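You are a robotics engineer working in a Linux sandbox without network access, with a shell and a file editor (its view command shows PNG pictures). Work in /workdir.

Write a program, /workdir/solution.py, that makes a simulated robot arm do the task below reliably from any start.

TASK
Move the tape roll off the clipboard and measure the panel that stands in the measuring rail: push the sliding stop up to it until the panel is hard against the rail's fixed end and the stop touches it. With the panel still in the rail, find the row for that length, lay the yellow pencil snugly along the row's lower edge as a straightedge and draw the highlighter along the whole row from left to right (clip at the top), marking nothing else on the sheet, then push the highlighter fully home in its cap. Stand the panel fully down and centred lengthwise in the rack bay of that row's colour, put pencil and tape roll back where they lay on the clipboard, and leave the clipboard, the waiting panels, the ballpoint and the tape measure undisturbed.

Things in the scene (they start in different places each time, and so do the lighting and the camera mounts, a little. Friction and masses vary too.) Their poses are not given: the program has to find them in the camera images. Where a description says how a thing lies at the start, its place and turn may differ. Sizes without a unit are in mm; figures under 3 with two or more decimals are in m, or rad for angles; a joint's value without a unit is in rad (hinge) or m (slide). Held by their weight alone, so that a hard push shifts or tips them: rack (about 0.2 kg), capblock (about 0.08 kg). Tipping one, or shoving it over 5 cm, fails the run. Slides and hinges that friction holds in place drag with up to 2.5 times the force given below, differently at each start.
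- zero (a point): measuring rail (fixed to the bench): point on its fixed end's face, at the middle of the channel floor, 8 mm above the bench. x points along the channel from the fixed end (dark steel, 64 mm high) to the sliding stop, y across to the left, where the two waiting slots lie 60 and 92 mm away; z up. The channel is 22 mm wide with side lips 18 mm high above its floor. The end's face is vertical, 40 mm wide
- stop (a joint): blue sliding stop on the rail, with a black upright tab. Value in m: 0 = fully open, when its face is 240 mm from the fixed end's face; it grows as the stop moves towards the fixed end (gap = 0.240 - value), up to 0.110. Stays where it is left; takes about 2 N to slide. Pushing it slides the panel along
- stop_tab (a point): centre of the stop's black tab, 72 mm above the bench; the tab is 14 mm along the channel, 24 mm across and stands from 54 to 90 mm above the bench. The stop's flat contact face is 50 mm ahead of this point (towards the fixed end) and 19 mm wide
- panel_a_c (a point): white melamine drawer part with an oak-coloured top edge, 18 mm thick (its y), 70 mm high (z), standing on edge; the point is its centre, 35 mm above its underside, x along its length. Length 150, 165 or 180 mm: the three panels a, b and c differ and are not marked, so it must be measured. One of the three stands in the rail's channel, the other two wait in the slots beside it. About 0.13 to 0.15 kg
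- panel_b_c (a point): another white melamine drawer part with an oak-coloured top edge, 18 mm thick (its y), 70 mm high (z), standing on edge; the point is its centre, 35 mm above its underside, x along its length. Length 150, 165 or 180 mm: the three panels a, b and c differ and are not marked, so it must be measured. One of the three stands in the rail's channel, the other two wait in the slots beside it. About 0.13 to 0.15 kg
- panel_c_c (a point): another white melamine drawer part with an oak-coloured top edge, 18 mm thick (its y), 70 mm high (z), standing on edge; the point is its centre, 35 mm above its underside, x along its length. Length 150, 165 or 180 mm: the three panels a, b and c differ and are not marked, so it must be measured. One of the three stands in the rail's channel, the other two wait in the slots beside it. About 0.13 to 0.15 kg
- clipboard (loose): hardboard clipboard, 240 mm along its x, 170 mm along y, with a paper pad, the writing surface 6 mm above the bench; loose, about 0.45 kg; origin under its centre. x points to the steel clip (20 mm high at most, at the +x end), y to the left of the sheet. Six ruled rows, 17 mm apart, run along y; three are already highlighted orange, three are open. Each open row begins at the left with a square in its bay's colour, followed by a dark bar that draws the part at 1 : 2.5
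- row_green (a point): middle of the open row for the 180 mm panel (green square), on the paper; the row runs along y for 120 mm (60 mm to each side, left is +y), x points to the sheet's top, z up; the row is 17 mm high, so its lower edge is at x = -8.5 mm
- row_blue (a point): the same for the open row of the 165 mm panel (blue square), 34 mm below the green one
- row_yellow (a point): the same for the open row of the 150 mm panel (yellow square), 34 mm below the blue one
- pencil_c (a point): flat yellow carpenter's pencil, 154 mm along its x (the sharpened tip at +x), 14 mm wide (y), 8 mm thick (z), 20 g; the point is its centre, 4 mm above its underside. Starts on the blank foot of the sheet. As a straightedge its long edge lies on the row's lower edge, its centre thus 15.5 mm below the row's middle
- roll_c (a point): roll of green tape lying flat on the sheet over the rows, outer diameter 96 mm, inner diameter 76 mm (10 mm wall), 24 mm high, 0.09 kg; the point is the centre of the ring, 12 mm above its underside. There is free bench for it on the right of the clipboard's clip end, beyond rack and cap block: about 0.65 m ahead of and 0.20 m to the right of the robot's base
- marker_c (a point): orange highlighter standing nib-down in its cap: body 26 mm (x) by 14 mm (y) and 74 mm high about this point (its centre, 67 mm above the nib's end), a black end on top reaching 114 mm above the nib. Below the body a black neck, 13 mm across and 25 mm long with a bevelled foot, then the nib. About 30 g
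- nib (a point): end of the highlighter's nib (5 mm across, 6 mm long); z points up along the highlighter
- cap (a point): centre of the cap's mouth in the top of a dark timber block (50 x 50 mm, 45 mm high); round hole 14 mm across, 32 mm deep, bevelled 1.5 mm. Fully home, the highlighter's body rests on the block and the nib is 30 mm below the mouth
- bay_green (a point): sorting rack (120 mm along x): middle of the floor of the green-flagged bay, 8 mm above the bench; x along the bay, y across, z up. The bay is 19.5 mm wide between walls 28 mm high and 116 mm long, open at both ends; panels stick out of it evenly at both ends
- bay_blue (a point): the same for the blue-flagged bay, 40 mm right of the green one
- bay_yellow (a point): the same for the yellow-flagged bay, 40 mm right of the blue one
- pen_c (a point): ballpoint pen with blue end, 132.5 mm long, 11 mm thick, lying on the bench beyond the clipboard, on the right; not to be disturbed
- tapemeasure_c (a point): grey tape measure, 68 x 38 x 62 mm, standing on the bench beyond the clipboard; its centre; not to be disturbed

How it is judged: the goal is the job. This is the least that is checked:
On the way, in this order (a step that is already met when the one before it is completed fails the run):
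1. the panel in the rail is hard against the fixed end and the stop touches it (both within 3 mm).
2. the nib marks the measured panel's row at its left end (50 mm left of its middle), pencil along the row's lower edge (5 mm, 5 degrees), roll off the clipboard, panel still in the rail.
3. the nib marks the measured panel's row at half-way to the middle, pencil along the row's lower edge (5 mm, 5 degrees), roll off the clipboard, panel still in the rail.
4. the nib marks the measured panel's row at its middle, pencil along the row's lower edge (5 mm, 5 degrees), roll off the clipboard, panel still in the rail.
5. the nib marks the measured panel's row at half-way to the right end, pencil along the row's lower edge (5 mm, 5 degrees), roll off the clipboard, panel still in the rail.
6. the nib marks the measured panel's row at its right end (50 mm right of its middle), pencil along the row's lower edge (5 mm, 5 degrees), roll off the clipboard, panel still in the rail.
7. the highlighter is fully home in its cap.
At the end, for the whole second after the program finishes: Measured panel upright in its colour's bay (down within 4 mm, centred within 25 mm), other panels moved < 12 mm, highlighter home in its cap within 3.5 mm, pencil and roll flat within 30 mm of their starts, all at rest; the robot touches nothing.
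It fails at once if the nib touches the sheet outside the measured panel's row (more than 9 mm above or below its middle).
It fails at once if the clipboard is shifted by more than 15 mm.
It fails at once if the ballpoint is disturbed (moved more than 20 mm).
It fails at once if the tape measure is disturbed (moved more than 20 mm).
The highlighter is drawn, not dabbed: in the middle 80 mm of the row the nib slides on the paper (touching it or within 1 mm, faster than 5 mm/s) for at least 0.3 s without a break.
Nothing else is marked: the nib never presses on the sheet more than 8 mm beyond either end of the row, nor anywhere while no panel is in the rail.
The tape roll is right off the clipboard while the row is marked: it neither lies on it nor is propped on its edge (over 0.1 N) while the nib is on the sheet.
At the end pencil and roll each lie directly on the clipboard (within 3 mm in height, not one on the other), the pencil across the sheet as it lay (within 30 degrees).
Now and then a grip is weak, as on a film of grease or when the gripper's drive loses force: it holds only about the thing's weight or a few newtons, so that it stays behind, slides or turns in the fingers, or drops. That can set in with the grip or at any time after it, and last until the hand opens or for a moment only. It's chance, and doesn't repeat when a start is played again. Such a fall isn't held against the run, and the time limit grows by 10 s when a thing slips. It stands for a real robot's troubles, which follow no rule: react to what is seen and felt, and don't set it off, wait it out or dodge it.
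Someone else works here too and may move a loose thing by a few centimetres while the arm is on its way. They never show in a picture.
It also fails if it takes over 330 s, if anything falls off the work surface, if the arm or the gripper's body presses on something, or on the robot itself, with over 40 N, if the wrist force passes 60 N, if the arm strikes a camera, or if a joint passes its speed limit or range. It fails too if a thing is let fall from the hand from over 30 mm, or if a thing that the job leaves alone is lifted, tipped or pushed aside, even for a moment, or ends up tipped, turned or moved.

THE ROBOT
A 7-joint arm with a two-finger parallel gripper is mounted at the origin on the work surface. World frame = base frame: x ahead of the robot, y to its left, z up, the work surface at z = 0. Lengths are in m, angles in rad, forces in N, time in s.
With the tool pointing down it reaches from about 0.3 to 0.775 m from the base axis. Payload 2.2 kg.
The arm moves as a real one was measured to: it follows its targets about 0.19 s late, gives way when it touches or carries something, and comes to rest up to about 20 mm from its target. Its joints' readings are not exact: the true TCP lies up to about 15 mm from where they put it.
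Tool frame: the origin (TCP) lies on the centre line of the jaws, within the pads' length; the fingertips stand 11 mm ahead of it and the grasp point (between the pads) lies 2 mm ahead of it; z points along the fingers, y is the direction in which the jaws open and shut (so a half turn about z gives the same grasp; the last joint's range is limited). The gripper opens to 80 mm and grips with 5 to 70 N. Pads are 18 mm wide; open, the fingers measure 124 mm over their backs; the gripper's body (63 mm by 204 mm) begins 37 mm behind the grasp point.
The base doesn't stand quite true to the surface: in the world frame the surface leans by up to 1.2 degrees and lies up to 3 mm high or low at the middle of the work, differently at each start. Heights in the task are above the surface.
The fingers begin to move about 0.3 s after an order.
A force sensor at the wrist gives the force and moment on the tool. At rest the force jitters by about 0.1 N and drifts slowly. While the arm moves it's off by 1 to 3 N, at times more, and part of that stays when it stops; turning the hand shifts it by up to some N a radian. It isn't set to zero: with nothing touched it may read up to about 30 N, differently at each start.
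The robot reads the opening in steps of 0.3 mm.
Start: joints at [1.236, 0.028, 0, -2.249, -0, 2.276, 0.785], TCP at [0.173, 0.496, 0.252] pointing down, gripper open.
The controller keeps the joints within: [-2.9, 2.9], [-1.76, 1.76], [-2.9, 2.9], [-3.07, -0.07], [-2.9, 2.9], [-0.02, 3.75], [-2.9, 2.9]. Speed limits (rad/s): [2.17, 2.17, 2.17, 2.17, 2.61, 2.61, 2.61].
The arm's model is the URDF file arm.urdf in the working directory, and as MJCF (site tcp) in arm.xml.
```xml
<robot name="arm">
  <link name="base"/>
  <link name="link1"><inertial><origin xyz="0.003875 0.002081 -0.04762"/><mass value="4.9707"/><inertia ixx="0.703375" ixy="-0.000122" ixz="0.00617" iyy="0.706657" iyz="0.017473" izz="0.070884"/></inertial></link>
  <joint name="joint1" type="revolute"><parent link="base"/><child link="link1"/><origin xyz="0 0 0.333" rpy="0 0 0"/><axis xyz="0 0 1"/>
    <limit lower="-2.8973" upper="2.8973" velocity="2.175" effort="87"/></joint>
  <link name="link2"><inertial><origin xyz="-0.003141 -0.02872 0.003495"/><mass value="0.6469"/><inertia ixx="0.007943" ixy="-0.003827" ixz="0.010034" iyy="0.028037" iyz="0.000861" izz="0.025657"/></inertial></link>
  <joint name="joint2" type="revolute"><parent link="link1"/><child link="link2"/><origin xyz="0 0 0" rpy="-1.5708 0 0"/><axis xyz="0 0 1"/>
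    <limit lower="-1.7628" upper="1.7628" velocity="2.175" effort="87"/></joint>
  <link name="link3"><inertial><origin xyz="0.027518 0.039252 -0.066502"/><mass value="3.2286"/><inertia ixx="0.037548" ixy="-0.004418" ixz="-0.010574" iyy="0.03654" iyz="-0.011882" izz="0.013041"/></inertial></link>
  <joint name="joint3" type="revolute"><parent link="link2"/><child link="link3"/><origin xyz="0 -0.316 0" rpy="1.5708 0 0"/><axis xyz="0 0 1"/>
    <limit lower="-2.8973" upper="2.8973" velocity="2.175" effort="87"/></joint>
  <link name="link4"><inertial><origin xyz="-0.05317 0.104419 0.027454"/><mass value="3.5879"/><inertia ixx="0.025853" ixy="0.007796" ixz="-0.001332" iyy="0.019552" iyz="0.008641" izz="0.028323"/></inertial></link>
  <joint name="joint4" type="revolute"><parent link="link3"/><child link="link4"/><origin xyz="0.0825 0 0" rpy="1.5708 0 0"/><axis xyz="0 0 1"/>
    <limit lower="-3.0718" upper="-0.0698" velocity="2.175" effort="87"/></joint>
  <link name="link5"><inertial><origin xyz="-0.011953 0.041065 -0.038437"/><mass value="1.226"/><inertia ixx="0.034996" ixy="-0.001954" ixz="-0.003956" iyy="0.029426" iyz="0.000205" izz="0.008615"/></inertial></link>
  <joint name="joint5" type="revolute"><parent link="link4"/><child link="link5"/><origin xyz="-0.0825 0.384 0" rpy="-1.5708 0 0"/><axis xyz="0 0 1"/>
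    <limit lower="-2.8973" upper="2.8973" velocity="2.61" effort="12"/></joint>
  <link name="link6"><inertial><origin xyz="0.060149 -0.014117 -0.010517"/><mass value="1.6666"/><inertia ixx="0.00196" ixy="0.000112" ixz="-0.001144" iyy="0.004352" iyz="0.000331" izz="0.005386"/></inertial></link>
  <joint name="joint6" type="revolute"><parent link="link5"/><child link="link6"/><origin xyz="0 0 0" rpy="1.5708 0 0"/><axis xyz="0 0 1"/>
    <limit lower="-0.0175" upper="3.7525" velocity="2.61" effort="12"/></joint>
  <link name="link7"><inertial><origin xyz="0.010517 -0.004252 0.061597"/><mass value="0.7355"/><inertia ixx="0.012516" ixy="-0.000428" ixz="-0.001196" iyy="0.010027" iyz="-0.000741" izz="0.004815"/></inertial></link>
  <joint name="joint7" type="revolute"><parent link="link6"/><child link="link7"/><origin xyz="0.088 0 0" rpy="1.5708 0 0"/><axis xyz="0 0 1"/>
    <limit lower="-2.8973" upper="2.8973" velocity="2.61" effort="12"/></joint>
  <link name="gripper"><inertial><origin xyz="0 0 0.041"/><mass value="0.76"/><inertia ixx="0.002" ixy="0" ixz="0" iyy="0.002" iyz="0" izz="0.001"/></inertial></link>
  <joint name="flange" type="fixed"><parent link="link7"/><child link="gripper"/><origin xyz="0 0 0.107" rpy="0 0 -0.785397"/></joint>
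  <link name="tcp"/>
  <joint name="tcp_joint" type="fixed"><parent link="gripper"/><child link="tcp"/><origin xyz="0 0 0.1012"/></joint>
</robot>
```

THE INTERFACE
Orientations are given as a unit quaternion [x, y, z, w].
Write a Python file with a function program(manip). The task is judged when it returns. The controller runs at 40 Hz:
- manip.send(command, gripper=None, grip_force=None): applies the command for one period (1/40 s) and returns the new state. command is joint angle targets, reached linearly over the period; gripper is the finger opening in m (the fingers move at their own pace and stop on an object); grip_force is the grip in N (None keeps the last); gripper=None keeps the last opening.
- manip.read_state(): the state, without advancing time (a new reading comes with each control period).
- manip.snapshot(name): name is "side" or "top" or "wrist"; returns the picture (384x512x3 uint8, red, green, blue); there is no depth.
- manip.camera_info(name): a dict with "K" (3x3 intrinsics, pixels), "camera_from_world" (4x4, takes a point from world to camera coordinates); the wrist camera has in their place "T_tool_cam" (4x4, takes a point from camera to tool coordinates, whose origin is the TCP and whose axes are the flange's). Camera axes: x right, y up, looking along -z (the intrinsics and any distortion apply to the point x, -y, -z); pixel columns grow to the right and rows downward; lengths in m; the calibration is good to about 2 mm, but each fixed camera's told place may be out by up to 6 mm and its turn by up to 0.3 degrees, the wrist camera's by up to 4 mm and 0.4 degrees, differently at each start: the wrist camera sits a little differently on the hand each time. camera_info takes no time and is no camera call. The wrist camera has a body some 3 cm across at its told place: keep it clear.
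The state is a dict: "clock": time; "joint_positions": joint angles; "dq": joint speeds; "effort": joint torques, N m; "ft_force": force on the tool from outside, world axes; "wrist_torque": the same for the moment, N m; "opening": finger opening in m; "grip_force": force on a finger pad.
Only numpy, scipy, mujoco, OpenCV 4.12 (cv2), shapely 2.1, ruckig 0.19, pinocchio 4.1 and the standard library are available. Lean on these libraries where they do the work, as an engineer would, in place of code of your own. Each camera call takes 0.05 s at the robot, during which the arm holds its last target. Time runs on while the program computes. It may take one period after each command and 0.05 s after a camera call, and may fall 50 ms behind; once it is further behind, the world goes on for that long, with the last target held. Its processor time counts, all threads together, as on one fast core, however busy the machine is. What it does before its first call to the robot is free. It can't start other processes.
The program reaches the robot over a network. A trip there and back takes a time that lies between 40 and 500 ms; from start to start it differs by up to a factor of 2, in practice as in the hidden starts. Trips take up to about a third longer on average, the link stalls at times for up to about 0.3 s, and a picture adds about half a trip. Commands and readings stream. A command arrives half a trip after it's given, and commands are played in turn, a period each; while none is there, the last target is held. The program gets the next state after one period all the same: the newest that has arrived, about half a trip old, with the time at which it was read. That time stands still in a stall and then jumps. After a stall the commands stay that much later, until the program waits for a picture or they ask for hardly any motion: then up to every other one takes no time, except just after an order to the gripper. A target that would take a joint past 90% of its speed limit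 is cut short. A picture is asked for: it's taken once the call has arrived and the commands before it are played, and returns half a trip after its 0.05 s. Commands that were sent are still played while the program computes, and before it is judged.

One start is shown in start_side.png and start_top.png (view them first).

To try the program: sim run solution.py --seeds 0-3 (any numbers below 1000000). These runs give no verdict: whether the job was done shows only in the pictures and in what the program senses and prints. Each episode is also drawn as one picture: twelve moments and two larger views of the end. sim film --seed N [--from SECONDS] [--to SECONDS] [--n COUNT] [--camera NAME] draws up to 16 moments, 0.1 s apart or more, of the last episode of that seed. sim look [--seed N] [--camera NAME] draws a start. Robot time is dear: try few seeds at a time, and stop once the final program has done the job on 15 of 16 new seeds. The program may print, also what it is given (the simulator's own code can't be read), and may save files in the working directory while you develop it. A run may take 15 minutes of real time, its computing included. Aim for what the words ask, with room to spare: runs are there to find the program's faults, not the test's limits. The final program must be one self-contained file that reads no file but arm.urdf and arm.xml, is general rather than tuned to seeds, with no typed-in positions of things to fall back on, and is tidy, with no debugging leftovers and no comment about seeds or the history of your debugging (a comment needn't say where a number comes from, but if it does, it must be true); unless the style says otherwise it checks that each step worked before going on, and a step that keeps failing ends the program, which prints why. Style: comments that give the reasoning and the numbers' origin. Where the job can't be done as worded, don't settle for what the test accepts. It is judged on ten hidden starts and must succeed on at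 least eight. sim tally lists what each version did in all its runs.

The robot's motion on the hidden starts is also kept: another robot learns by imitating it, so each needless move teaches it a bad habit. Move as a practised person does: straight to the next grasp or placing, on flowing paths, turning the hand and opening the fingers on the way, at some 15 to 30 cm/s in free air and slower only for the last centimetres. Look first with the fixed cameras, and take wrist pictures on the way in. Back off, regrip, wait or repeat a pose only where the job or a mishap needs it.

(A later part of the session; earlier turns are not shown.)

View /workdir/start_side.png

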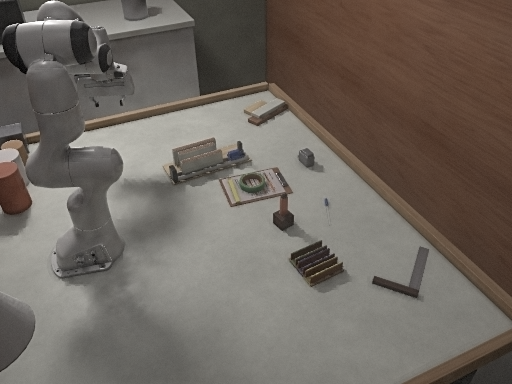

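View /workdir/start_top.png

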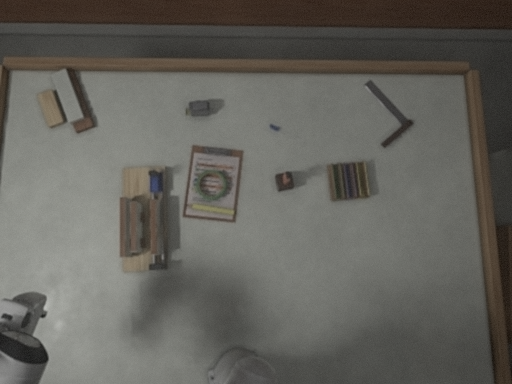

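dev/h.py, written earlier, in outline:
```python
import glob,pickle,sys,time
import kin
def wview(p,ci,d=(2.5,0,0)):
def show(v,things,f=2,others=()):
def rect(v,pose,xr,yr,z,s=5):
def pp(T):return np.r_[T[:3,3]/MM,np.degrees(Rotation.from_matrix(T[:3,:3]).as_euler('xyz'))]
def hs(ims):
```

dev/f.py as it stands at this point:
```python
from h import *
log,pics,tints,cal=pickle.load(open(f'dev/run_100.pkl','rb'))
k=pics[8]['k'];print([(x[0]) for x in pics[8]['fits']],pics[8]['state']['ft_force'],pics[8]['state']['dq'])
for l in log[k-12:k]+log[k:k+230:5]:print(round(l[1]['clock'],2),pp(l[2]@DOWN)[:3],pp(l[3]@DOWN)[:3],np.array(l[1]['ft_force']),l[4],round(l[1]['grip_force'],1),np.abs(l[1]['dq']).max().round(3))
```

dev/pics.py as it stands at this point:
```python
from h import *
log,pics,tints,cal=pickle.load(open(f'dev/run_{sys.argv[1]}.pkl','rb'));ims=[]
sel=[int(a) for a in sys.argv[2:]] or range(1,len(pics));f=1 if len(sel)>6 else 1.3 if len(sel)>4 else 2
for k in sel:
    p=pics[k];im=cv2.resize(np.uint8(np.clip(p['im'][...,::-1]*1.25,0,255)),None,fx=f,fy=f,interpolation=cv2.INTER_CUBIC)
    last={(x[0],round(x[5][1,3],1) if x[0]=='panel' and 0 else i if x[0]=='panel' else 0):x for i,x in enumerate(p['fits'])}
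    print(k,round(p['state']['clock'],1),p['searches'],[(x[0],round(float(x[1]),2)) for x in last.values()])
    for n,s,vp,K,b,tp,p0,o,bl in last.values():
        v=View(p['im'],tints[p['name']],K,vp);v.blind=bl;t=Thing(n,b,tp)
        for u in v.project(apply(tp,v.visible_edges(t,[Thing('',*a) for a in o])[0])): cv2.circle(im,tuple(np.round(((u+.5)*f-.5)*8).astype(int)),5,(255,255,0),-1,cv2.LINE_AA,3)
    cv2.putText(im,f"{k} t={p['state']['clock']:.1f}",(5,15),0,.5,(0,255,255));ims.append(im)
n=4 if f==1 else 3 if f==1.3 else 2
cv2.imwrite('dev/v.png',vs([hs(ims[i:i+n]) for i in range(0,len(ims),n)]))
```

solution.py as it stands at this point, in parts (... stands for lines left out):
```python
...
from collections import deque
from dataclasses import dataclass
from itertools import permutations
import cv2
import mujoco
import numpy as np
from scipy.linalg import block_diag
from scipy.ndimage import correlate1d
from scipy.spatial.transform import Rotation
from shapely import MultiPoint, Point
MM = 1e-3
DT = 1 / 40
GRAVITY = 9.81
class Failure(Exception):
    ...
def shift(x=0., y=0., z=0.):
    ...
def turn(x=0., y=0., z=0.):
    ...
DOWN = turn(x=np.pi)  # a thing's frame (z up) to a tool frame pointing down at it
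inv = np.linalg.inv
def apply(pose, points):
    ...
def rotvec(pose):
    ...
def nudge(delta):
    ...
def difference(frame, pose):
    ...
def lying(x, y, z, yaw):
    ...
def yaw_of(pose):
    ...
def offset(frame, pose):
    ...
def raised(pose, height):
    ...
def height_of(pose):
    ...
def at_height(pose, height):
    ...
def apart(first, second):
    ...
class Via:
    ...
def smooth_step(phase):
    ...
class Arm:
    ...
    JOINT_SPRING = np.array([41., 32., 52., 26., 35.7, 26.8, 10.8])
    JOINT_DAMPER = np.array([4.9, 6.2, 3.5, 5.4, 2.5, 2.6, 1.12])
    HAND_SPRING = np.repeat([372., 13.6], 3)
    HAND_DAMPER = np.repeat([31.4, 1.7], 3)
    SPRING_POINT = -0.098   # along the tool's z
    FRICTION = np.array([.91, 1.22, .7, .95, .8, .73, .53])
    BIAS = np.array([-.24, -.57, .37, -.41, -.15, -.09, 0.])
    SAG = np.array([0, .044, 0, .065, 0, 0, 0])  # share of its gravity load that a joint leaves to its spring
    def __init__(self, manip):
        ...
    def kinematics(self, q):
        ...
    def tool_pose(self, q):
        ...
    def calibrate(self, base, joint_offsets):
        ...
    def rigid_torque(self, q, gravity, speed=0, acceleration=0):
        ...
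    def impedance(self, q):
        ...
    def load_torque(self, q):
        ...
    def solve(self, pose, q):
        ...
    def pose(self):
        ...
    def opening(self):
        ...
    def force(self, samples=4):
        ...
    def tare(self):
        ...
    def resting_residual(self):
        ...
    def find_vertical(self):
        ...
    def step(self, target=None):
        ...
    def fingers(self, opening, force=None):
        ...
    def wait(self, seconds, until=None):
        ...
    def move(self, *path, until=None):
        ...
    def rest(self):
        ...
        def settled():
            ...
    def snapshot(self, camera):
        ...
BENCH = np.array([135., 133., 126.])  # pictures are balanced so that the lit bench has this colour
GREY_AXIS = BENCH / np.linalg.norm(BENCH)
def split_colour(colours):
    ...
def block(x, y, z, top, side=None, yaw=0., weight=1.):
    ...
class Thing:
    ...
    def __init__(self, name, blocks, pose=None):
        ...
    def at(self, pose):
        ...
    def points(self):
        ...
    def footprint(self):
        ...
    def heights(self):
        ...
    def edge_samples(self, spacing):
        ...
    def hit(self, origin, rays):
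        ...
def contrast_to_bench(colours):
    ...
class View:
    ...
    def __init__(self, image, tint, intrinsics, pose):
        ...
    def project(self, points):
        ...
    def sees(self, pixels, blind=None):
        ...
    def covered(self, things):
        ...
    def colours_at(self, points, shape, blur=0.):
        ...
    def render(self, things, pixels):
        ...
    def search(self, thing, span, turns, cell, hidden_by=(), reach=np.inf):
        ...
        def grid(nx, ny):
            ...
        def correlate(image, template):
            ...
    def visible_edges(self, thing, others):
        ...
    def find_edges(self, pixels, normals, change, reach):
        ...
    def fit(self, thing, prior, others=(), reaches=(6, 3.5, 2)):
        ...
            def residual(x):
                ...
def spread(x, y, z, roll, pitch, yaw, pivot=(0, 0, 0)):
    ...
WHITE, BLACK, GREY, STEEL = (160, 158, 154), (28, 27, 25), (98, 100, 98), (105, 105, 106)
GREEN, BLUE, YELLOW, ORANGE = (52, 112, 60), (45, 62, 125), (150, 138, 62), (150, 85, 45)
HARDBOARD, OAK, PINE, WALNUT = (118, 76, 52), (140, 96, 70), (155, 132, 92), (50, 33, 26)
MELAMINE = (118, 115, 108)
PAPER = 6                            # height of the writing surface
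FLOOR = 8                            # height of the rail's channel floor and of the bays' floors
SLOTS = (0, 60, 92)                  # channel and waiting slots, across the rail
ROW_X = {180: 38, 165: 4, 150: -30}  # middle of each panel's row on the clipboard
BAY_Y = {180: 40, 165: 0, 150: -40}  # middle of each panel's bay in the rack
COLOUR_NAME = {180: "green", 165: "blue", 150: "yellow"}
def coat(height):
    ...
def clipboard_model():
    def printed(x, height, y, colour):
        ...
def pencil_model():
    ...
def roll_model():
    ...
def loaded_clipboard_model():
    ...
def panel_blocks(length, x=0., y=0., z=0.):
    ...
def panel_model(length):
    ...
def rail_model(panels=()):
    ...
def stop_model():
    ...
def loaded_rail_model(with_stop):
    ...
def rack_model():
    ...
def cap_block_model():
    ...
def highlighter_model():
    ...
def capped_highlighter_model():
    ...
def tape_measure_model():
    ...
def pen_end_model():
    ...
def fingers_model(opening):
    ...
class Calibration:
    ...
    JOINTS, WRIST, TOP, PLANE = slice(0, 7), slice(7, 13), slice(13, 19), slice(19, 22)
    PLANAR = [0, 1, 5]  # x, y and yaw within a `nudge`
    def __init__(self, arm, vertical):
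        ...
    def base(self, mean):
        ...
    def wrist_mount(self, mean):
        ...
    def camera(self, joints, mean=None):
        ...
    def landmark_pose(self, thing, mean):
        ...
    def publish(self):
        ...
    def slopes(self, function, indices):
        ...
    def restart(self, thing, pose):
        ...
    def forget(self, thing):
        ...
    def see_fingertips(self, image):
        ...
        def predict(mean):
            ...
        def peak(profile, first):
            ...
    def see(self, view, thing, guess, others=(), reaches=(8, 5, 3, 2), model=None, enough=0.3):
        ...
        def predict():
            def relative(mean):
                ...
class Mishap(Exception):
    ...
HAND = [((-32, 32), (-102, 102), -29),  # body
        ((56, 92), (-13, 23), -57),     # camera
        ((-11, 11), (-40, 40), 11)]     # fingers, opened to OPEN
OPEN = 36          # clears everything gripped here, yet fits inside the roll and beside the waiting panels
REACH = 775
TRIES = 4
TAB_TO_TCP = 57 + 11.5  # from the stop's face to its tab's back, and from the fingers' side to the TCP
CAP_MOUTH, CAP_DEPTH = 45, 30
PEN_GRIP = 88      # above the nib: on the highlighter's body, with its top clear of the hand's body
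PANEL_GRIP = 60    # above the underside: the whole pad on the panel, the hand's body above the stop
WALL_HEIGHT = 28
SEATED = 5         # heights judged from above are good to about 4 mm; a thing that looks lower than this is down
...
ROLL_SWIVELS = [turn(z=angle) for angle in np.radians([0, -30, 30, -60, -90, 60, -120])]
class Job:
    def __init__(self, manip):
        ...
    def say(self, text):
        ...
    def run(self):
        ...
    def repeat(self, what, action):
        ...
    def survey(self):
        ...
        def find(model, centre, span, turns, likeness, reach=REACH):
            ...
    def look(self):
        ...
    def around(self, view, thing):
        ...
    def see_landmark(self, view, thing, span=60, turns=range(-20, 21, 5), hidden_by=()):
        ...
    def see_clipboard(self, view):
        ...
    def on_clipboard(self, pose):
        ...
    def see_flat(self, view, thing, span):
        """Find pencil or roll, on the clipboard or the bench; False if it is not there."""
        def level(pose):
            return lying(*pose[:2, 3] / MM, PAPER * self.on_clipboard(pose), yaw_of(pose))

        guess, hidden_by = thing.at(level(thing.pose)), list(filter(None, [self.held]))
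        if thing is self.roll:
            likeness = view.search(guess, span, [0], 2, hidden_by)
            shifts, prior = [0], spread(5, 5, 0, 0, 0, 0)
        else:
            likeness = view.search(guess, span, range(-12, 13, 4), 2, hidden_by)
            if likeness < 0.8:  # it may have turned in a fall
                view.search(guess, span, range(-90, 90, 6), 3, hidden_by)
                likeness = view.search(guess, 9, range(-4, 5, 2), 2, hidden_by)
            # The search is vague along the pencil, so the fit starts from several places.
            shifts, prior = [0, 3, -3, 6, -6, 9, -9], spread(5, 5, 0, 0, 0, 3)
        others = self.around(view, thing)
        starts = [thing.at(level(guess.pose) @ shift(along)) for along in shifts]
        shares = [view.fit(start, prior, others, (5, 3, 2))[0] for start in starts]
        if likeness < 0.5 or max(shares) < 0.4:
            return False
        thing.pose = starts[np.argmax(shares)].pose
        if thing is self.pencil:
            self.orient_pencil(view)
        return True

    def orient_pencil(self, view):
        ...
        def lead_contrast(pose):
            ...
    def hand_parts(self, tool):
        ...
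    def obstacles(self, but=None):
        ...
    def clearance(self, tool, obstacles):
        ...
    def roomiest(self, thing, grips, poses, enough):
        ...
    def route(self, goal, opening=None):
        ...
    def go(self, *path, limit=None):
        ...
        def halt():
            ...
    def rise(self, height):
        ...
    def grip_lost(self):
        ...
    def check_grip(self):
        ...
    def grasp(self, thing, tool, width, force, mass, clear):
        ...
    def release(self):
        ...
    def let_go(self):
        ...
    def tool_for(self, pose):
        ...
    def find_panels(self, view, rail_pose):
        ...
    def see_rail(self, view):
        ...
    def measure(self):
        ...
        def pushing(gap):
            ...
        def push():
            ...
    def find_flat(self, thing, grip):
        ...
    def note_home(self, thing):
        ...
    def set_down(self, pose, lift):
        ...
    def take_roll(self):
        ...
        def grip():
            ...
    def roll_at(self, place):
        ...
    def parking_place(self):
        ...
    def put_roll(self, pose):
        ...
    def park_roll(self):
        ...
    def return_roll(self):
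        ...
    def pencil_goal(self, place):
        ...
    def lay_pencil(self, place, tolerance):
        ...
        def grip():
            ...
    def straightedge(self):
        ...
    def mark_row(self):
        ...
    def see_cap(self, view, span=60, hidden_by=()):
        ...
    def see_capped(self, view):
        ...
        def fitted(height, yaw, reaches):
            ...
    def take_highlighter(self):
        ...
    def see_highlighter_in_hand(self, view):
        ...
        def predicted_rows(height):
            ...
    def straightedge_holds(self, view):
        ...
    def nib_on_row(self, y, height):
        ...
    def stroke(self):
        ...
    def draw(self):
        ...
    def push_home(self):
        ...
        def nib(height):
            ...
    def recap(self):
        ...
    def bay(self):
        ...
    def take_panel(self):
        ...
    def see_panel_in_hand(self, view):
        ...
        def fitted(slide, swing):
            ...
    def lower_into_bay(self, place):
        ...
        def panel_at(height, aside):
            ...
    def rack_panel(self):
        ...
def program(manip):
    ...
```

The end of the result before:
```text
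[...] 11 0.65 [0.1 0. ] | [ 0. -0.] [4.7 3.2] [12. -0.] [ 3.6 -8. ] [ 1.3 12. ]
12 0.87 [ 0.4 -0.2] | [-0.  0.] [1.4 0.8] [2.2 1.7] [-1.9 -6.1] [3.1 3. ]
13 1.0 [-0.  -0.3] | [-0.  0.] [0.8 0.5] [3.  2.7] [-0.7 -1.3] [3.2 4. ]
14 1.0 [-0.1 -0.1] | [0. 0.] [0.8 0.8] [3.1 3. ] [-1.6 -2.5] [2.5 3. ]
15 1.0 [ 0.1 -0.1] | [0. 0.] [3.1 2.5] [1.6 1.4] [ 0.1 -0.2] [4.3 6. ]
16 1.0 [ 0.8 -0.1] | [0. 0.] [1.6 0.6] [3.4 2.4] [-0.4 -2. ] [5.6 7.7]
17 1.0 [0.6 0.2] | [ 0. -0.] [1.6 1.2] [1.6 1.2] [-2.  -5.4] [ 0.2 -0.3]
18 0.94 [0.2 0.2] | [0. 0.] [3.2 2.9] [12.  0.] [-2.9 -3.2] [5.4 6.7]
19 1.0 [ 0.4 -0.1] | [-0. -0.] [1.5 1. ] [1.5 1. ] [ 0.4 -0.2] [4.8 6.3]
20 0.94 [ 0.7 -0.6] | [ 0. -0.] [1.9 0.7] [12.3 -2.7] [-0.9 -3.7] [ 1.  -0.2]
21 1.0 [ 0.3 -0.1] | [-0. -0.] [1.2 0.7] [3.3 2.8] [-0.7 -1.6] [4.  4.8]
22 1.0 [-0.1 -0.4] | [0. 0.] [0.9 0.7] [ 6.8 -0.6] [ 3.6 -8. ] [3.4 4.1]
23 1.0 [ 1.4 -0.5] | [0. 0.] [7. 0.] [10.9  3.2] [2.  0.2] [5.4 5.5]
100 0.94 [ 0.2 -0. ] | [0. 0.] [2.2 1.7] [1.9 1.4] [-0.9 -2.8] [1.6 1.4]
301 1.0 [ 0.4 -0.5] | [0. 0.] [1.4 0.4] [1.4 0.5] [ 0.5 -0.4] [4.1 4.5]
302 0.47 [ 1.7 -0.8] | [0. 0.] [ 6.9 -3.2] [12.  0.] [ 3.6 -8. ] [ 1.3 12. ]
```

```bash
cd /workdir && cat > dev/f.py <<'E'
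from h import *
from collections import defaultdict
D=defaultdict(list)
for seed in [*range(4,24),1,100,301,302]:
    log,pics,tints,cal=pickle.load(open(f'dev/run_{seed}.pkl','rb'))
    for k,p in enumerate(pics):
        names=tuple(sorted({x[0] for x in p['fits']}));ctx=(p['name'],'+'.join(names),'held' if p['state']['opening']<.03 else 'open',bool(p['searches']))
        for n in names:
            fs=[x[1] for x in p['fits'] if x[0]==n];D[ctx+(n,'fit')].append((round(float(max(fs) if n=='pencil' else fs[0] if n=='panel' else fs[-1]),2),seed,k))
        for n,s in dict(p['searches']).items():D[ctx+(n,'search')].append((s,seed,k))
for k,v in sorted(D.items()):print(k,len(v),sorted(v)[:3],np.median([a[0] for a in v]))
E
python3 dev/f.py
```

```text
('top', 'clipboard+rail', 'open', True, 'ballpoint', 'search') 24 [(0.5, 21, 1), (0.58, 15, 1), (0.6, 6, 1)] 0.675
('top', 'clipboard+rail', 'open', True, 'cap block', 'search') 24 [(0.65, 15, 1), (0.65, 20, 1), (0.69, 100, 1)] 0.775
('top', 'clipboard+rail', 'open', True, 'clipboard', 'fit') 24 [(0.12, 6, 1), (0.21, 13, 1), (0.29, 18, 1)] 0.4
('top', 'clipboard+rail', 'open', True, 'clipboard', 'search') 24 [(0.45, 18, 1), (0.52, 100, 1), (0.53, 13, 1)] 0.57
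('top', 'clipboard+rail', 'open', True, 'pencil', 'search') 24 [(0.73, 21, 1), (0.73, 100, 1), (0.74, 4, 1)] 0.77
('top', 'clipboard+rail', 'open', True, 'rack', 'search') 24 [(0.57, 20, 1), (0.6, 100, 1), (0.62, 15, 1)] 0.72
('top', 'clipboard+rail', 'open', True, 'rail', 'fit') 24 [(0.14, 100, 1), (0.2, 22, 1), (0.25, 15, 1)] 0.43
('top', 'clipboard+rail', 'open', True, 'rail', 'search') 24 [(0.61, 13, 1), (0.66, 17, 1), (0.68, 1, 1)] 0.71
('top', 'clipboard+rail', 'open', True, 'tape measure', 'search') 24 [(0.7, 21, 1), (0.81, 7, 1), (0.82, 13, 1)] 0.855
('top', 'clipboard+rail', 'open', True, 'tape roll', 'search') 24 [(0.42, 21, 1), (0.44, 13, 1), (0.45, 6, 1)] 0.5
('wrist', 'cap block', 'held', True, 'cap block', 'fit') 26 [(0.64, 1, 8), (0.67, 10, 8), (0.71, 17, 8)] 0.915
('wrist', 'cap block', 'held', True, 'cap block', 'search') 26 [(0.76, 302, 9), (0.79, 4, 8), (0.8, 11, 8)] 0.87
('wrist', 'cap block+highlighter', 'open', True, 'cap block', 'fit') 53 [(0.66, 6, 6), (0.69, 10, 6), (0.71, 10, 9)] 0.93
('wrist', 'cap block+highlighter', 'open', True, 'cap block', 'search') 53 [(0.76, 302, 7), (0.76, 302, 10), (0.81, 301, 7)] 0.88
('wrist', 'cap block+highlighter', 'open', True, 'highlighter', 'fit') 53 [(0.66, 301, 10), (0.67, 301, 11), (0.73, 301, 7)] 0.84
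('wrist', 'clipboard+pencil', 'held', True, 'clipboard', 'fit') 26 [(0.95, 11, 7), (0.95, 301, 12), (0.97, 6, 7)] 0.99
('wrist', 'clipboard+pencil', 'held', True, 'clipboard', 'search') 26 [(0.69, 13, 7), (0.69, 20, 8), (0.71, 100, 8)] 0.74
('wrist', 'clipboard+pencil', 'held', True, 'pencil', 'fit') 26 [(0.66, 9, 7), (0.66, 302, 8), (0.86, 20, 8)] 0.965
('wrist', 'clipboard+pencil', 'open', True, 'clipboard', 'fit') 97 [(0.96, 14, 4), (0.96, 14, 14), (0.97, 11, 14)] 0.99
('wrist', 'clipboard+pencil', 'open', True, 'clipboard', 'search') 97 [(0.65, 14, 4), (0.65, 14, 14), (0.66, 18, 8)] 0.77
('wrist', 'clipboard+pencil', 'open', True, 'pencil', 'fit') 97 [(0.78, 15, 13), (0.79, 9, 4), (0.79, 15, 5)] 1.0
('wrist', 'clipboard+pencil', 'open', True, 'pencil', 'search') 97 [(0.87, 19, 4), (0.87, 19, 5), (0.88, 19, 13)] 0.93
('wrist', 'clipboard+tape roll', 'open', True, 'clipboard', 'fit') 49 [(0.85, 15, 3), (0.88, 17, 3), (0.88, 100, 3)] 0.96
('wrist', 'clipboard+tape roll', 'open', True, 'clipboard', 'search') 49 [(0.56, 14, 3), (0.59, 17, 3), (0.62, 15, 3)] 0.74
('wrist', 'clipboard+tape roll', 'open', True, 'tape roll', 'fit') 49 [(0.77, 301, 3), (0.77, 301, 21), (0.78, 14, 3)] 0.85
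('wrist', 'clipboard+tape roll', 'open', True, 'tape roll', 'search') 49 [(0.68, 301, 3), (0.68, 301, 21), (0.77, 16, 3)] 0.84
('wrist', 'panel', 'open', False, 'panel', 'fit') 24 [(0.8, 302, 13), (0.83, 18, 16), (0.83, 19, 12)] 0.995
('wrist', 'panel', 'open', True, 'panel', 'fit') 27 [(0.92, 4, 10), (0.94, 11, 10), (0.94, 11, 11)] 1.0
('wrist', 'panel', 'open', True, 'panel', 'search') 27 [(0.79, 18, 14), (0.84, 17, 10), (0.84, 100, 11)] 0.89
('wrist', 'panel+rack', 'held', True, 'panel', 'fit') 24 [(0.47, 302, 12), (0.65, 11, 12), (0.92, 9, 11)] 1.0
('wrist', 'panel+rack', 'held', True, 'rack', 'fit') 24 [(0.72, 8, 11), (0.75, 301, 16), (0.84, 15, 11)] 0.925
('wrist', 'panel+rack', 'held', True, 'rack', 'search') 24 [(0.72, 9, 11), (0.73, 19, 11), (0.73, 20, 12)] 0.79
('wrist', 'rail+stop', 'open', True, 'rail', 'fit') 24 [(0.79, 10, 2), (0.83, 100, 2), (0.84, 4, 2)] 0.89
('wrist', 'rail+stop', 'open', True, 'rail', 'search') 24 [(0.54, 18, 2), (0.63, 10, 2), (0.64, 17, 2)] 0.705
('wrist', 'rail+stop', 'open', True, 'stop', 'fit') 24 [(0.49, 1, 2), (0.56, 9, 2), (0.61, 19, 2)] 0.8
('wrist', 'rail+stop', 'open', True, 'stop', 'search') 24 [(0.78, 301, 2), (0.8, 302, 2), (0.81, 9, 2)] 0.875
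('wrist', 'tape roll', 'open', True, 'tape roll', 'fit') 30 [(0.0, 18, 4), (0.49, 301, 20), (0.73, 302, 16)] 0.84
('wrist', 'tape roll', 'open', True, 'tape roll', 'search') 30 [(0.24, 18, 4), (0.58, 18, 5), (0.67, 301, 20)] 0.87
```

```bash
cd /workdir && python3 dev/pics.py 301 3 4 20 21
```

View /workdir/dev/v.png

```text
3 11.0 [('clipboard', 0.65), ('tape roll', 0.68)] [('clipboard', 0.91), ('tape roll', 0.77)]
4 17.4 [('tape roll', 0.68)] [('tape roll', 0.74)]
20 82.0 [('tape roll', 0.67)] [('tape roll', 0.49)]
21 88.3 [('clipboard', 0.7), ('tape roll', 0.68)] [('clipboard', 0.95), ('tape roll', 0.77)]
```

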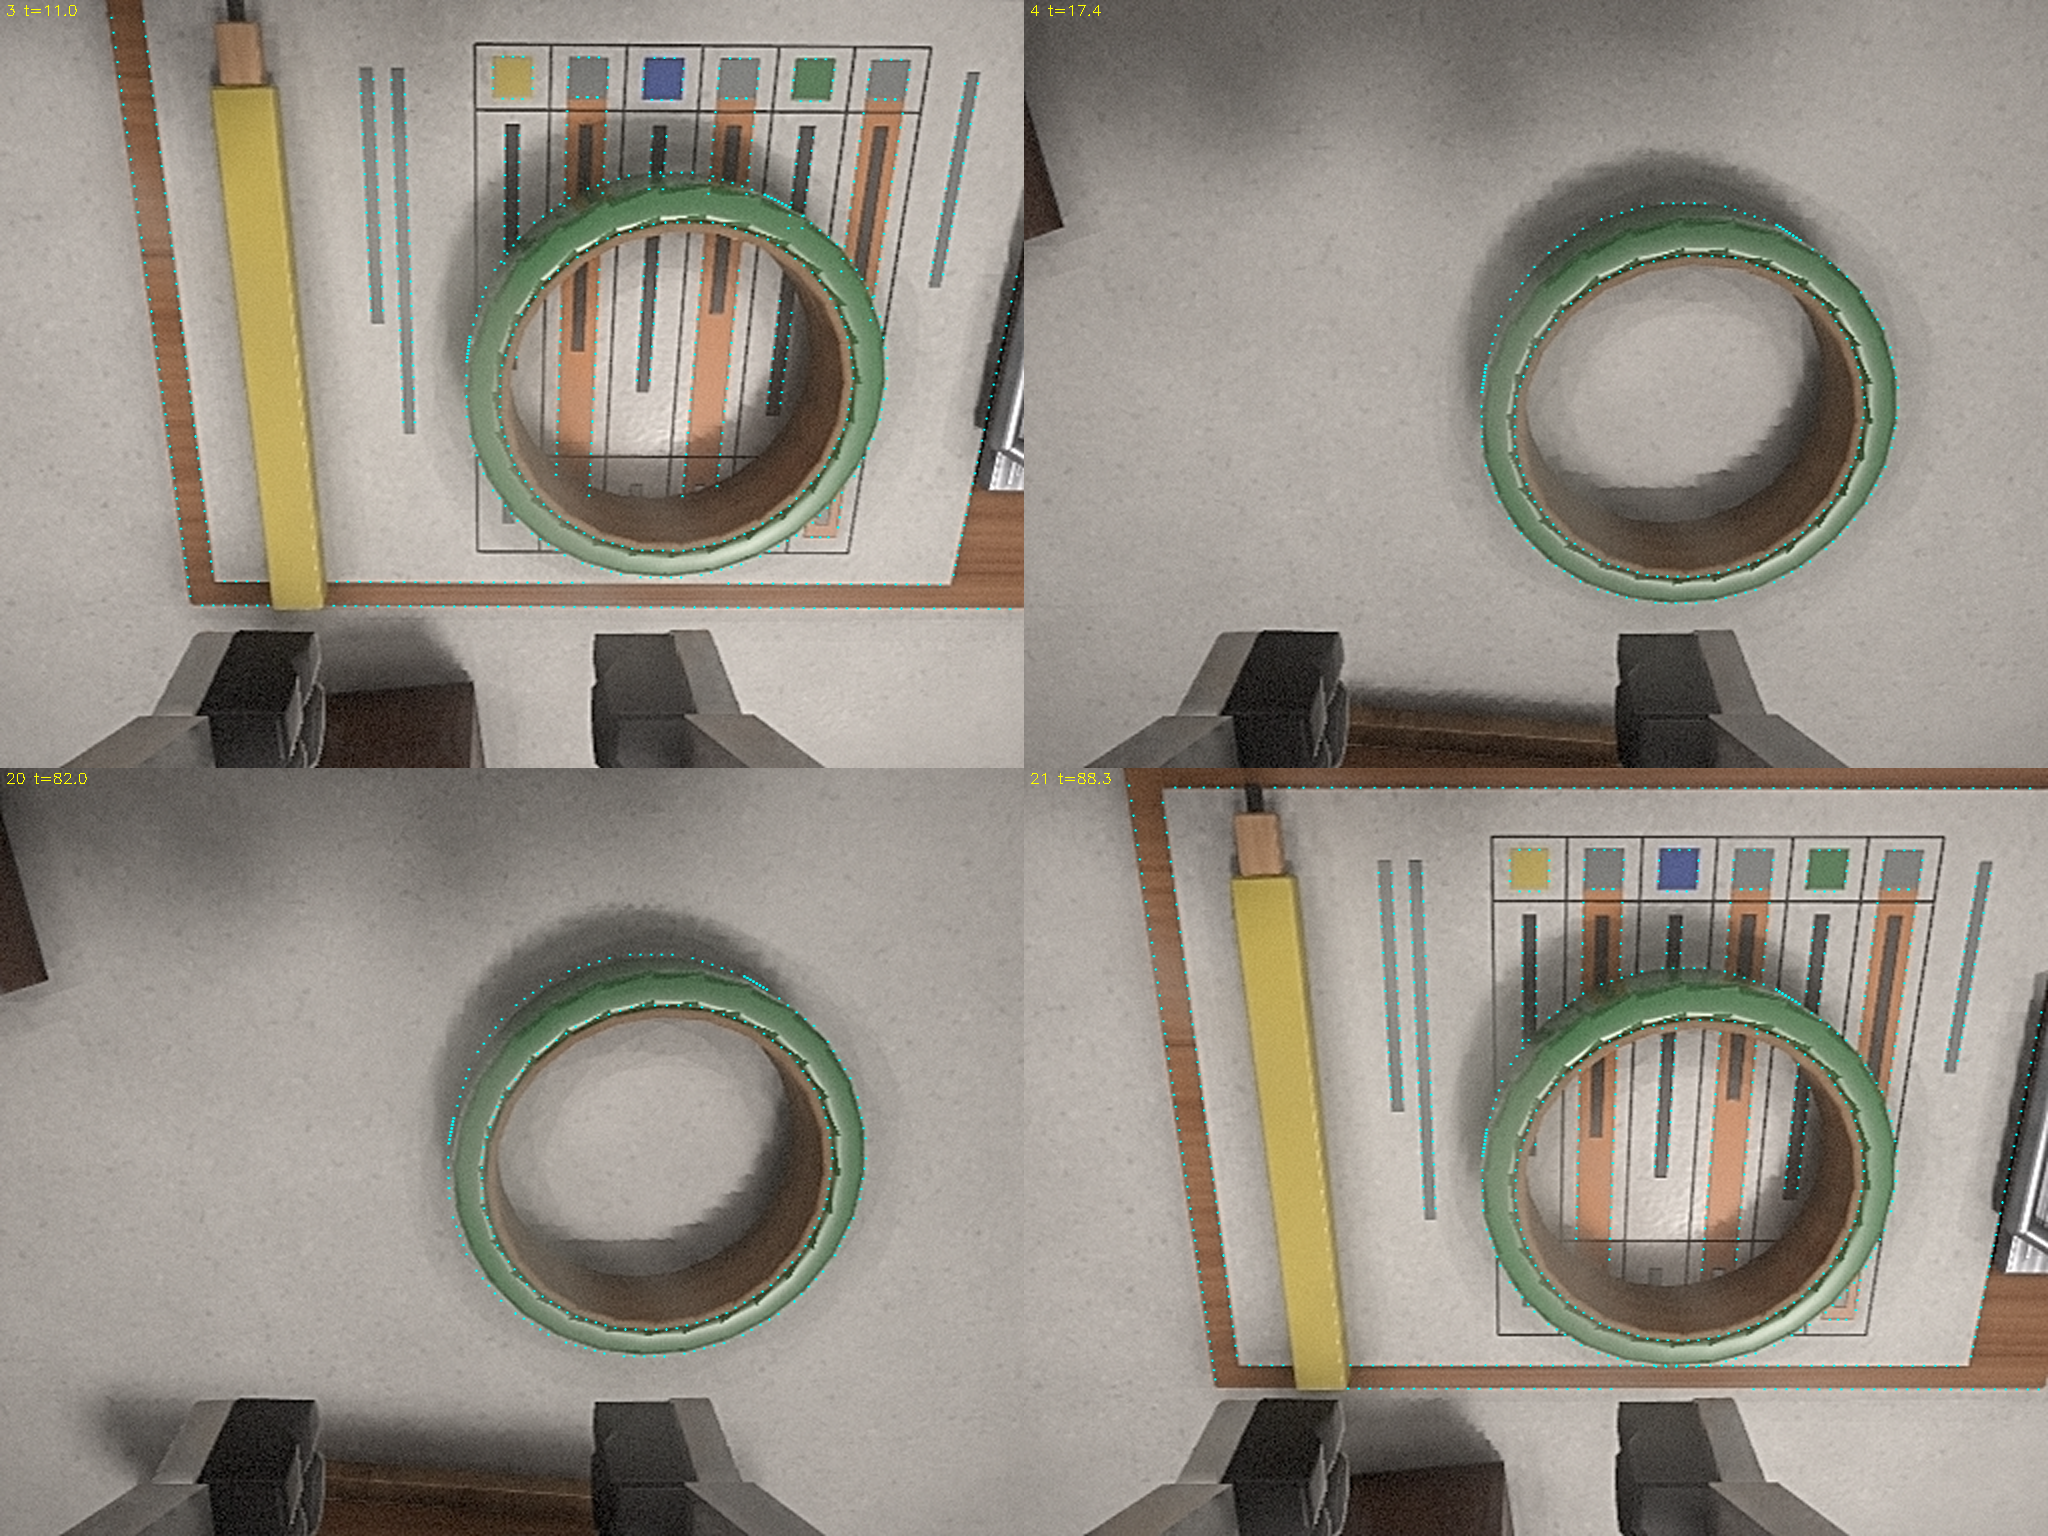

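```bash
cd /workdir && sed -i 's/if likeness < 0.5 or max(shares) < 0.4:/if likeness < 0.45 or max(shares) < 0.3:/' src/60_job.py && cat src/*.py > solution.py; awk 'length>120' solution.py; md5sum solution.py; sim run solution.py --seeds 400-403 | tee dev/final_a.txt
```

```text
702ea1ea77652c0f8f46e451f5a56728  solution.py
seed 400: ran (73.36 s, 2.12 s of it while the program computed)
  peaks (forces smoothed over 0.04 s; joint_speed as a share of its limit): {'wrist_N': 13.03, 'joint_speed': 0.65}
  printed:
      8.9 s  stop home with 12 N at 179.7 mm: 180 mm panel, green
     17.6 s  tape roll lies on the bench, 2.6 mm from its place
     24.4 s  pencil lies +0.0 mm across, -0.0 mm along, -0.1 degrees from its place
     36.4 s  stroke pressed with 3.6 to 3.0 N, ending +1.7 mm short
     42.4 s  highlighter home, seen +0.9 mm up
     56.5 s  panel in the green bay, +3.9 mm from its middle, -4.7 mm up
     64.2 s  pencil lies -0.5 mm across, +0.5 mm along, -0.1 degrees from its place
     71.8 s  tape roll lies on the clipboard, 0.9 mm from its place
     71.8 s  done
seed 401: ran (72.22 s, 2.28 s of it while the program computed)
  peaks (forces smoothed over 0.04 s; joint_speed as a share of its limit): {'wrist_N': 14.15, 'joint_speed': 0.66}; upsets: ['rack was moved 19 mm at 27.6 s']
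  printed:
      8.7 s  stop home with 13 N at 165.5 mm: 165 mm panel, blue
     17.2 s  tape roll lies on the bench, 0.7 mm from its place
     23.7 s  pencil lies -0.2 mm across, +0.0 mm along, -0.1 degrees from its place
     35.0 s  stroke pressed with 1.3 to 2.7 N, ending +0.5 mm short
     40.7 s  highlighter home, seen +0.5 mm up
     55.4 s  panel in the blue bay, -1.9 mm from its middle, -2.5 mm up
     63.2 s  pencil lies -0.4 mm across, -0.3 mm along, -0.3 degrees from its place
     70.7 s  tape roll lies on the clipboard, 0.4 mm from its place
     70.7 s  done
seed 402: ran (74.32 s, 2.17 s of it while the program computed)
  peaks (forces smoothed over 0.04 s; joint_speed as a share of its limit): {'wrist_N': 12.83, 'joint_speed': 0.65}; upsets: ['rack was moved 20 mm at 12.2 s']
  printed:
      9.8 s  stop home with 12 N at 149.1 mm: 150 mm panel, yellow
     18.6 s  tape roll lies on the bench, 3.2 mm from its place
     24.9 s  pencil lies +0.1 mm across, +1.6 mm along, -0.3 degrees from its place
     36.7 s  stroke pressed with 3.1 to 4.0 N, ending +2.5 mm short
     42.9 s  highlighter home, seen -0.1 mm up
     57.8 s  panel in the yellow bay, -1.5 mm from its middle, -1.6 mm up
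     65.3 s  pencil lies -0.2 mm across, +0.1 mm along, +0.1 degrees from its place
     72.8 s  tape roll lies on the clipboard, 0.7 mm from its place
     72.8 s  done
seed 403: ran (95.8 s, 2.44 s of it while the program computed)
  peaks (forces smoothed over 0.04 s; joint_speed as a share of its limit): {'wrist_N': 14.71, 'joint_speed': 0.64}; upsets: ['rack was moved 28 mm at 29.6 s']
  printed:
      9.2 s  stop home with 14 N at 166.0 mm: 165 mm panel, blue
     18.0 s  tape roll lies on the bench, 1.4 mm from its place
     25.6 s  pencil lies -0.3 mm across, +0.0 mm along, -0.1 degrees from its place
     36.4 s  stroke pressed with 0.5 to 0.5 N, ending +119.9 mm short
     36.4 s  the highlighter was pushed 7 mm up in the fingers
     43.6 s  highlighter home, seen +1.6 mm up
     43.6 s  marking the row: the nib did not bear on the paper all the way
     54.7 s  stroke pressed with 4.4 to 2.9 N, ending +1.0 mm short
     61.1 s  highlighter home, seen +1.0 mm up
     77.0 s  panel in the blue bay, -1.4 mm from its middle, -2.6 mm up
     85.5 s  pencil lies -0.3 mm across, -0.4 mm along, +0.0 degrees from its place
     94.3 s  tape roll lies on the clipboard, 1.6 mm from its place
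     94.3 s  done
seed 400 drawn, picture: /workdir/pics/film_81_400.png
seed 401 drawn, picture: /workdir/pics/film_81_401.png
seed 402 drawn, picture: /workdir/pics/film_81_402.png
seed 403 drawn, picture: /workdir/pics/film_81_403.png
4 run
```

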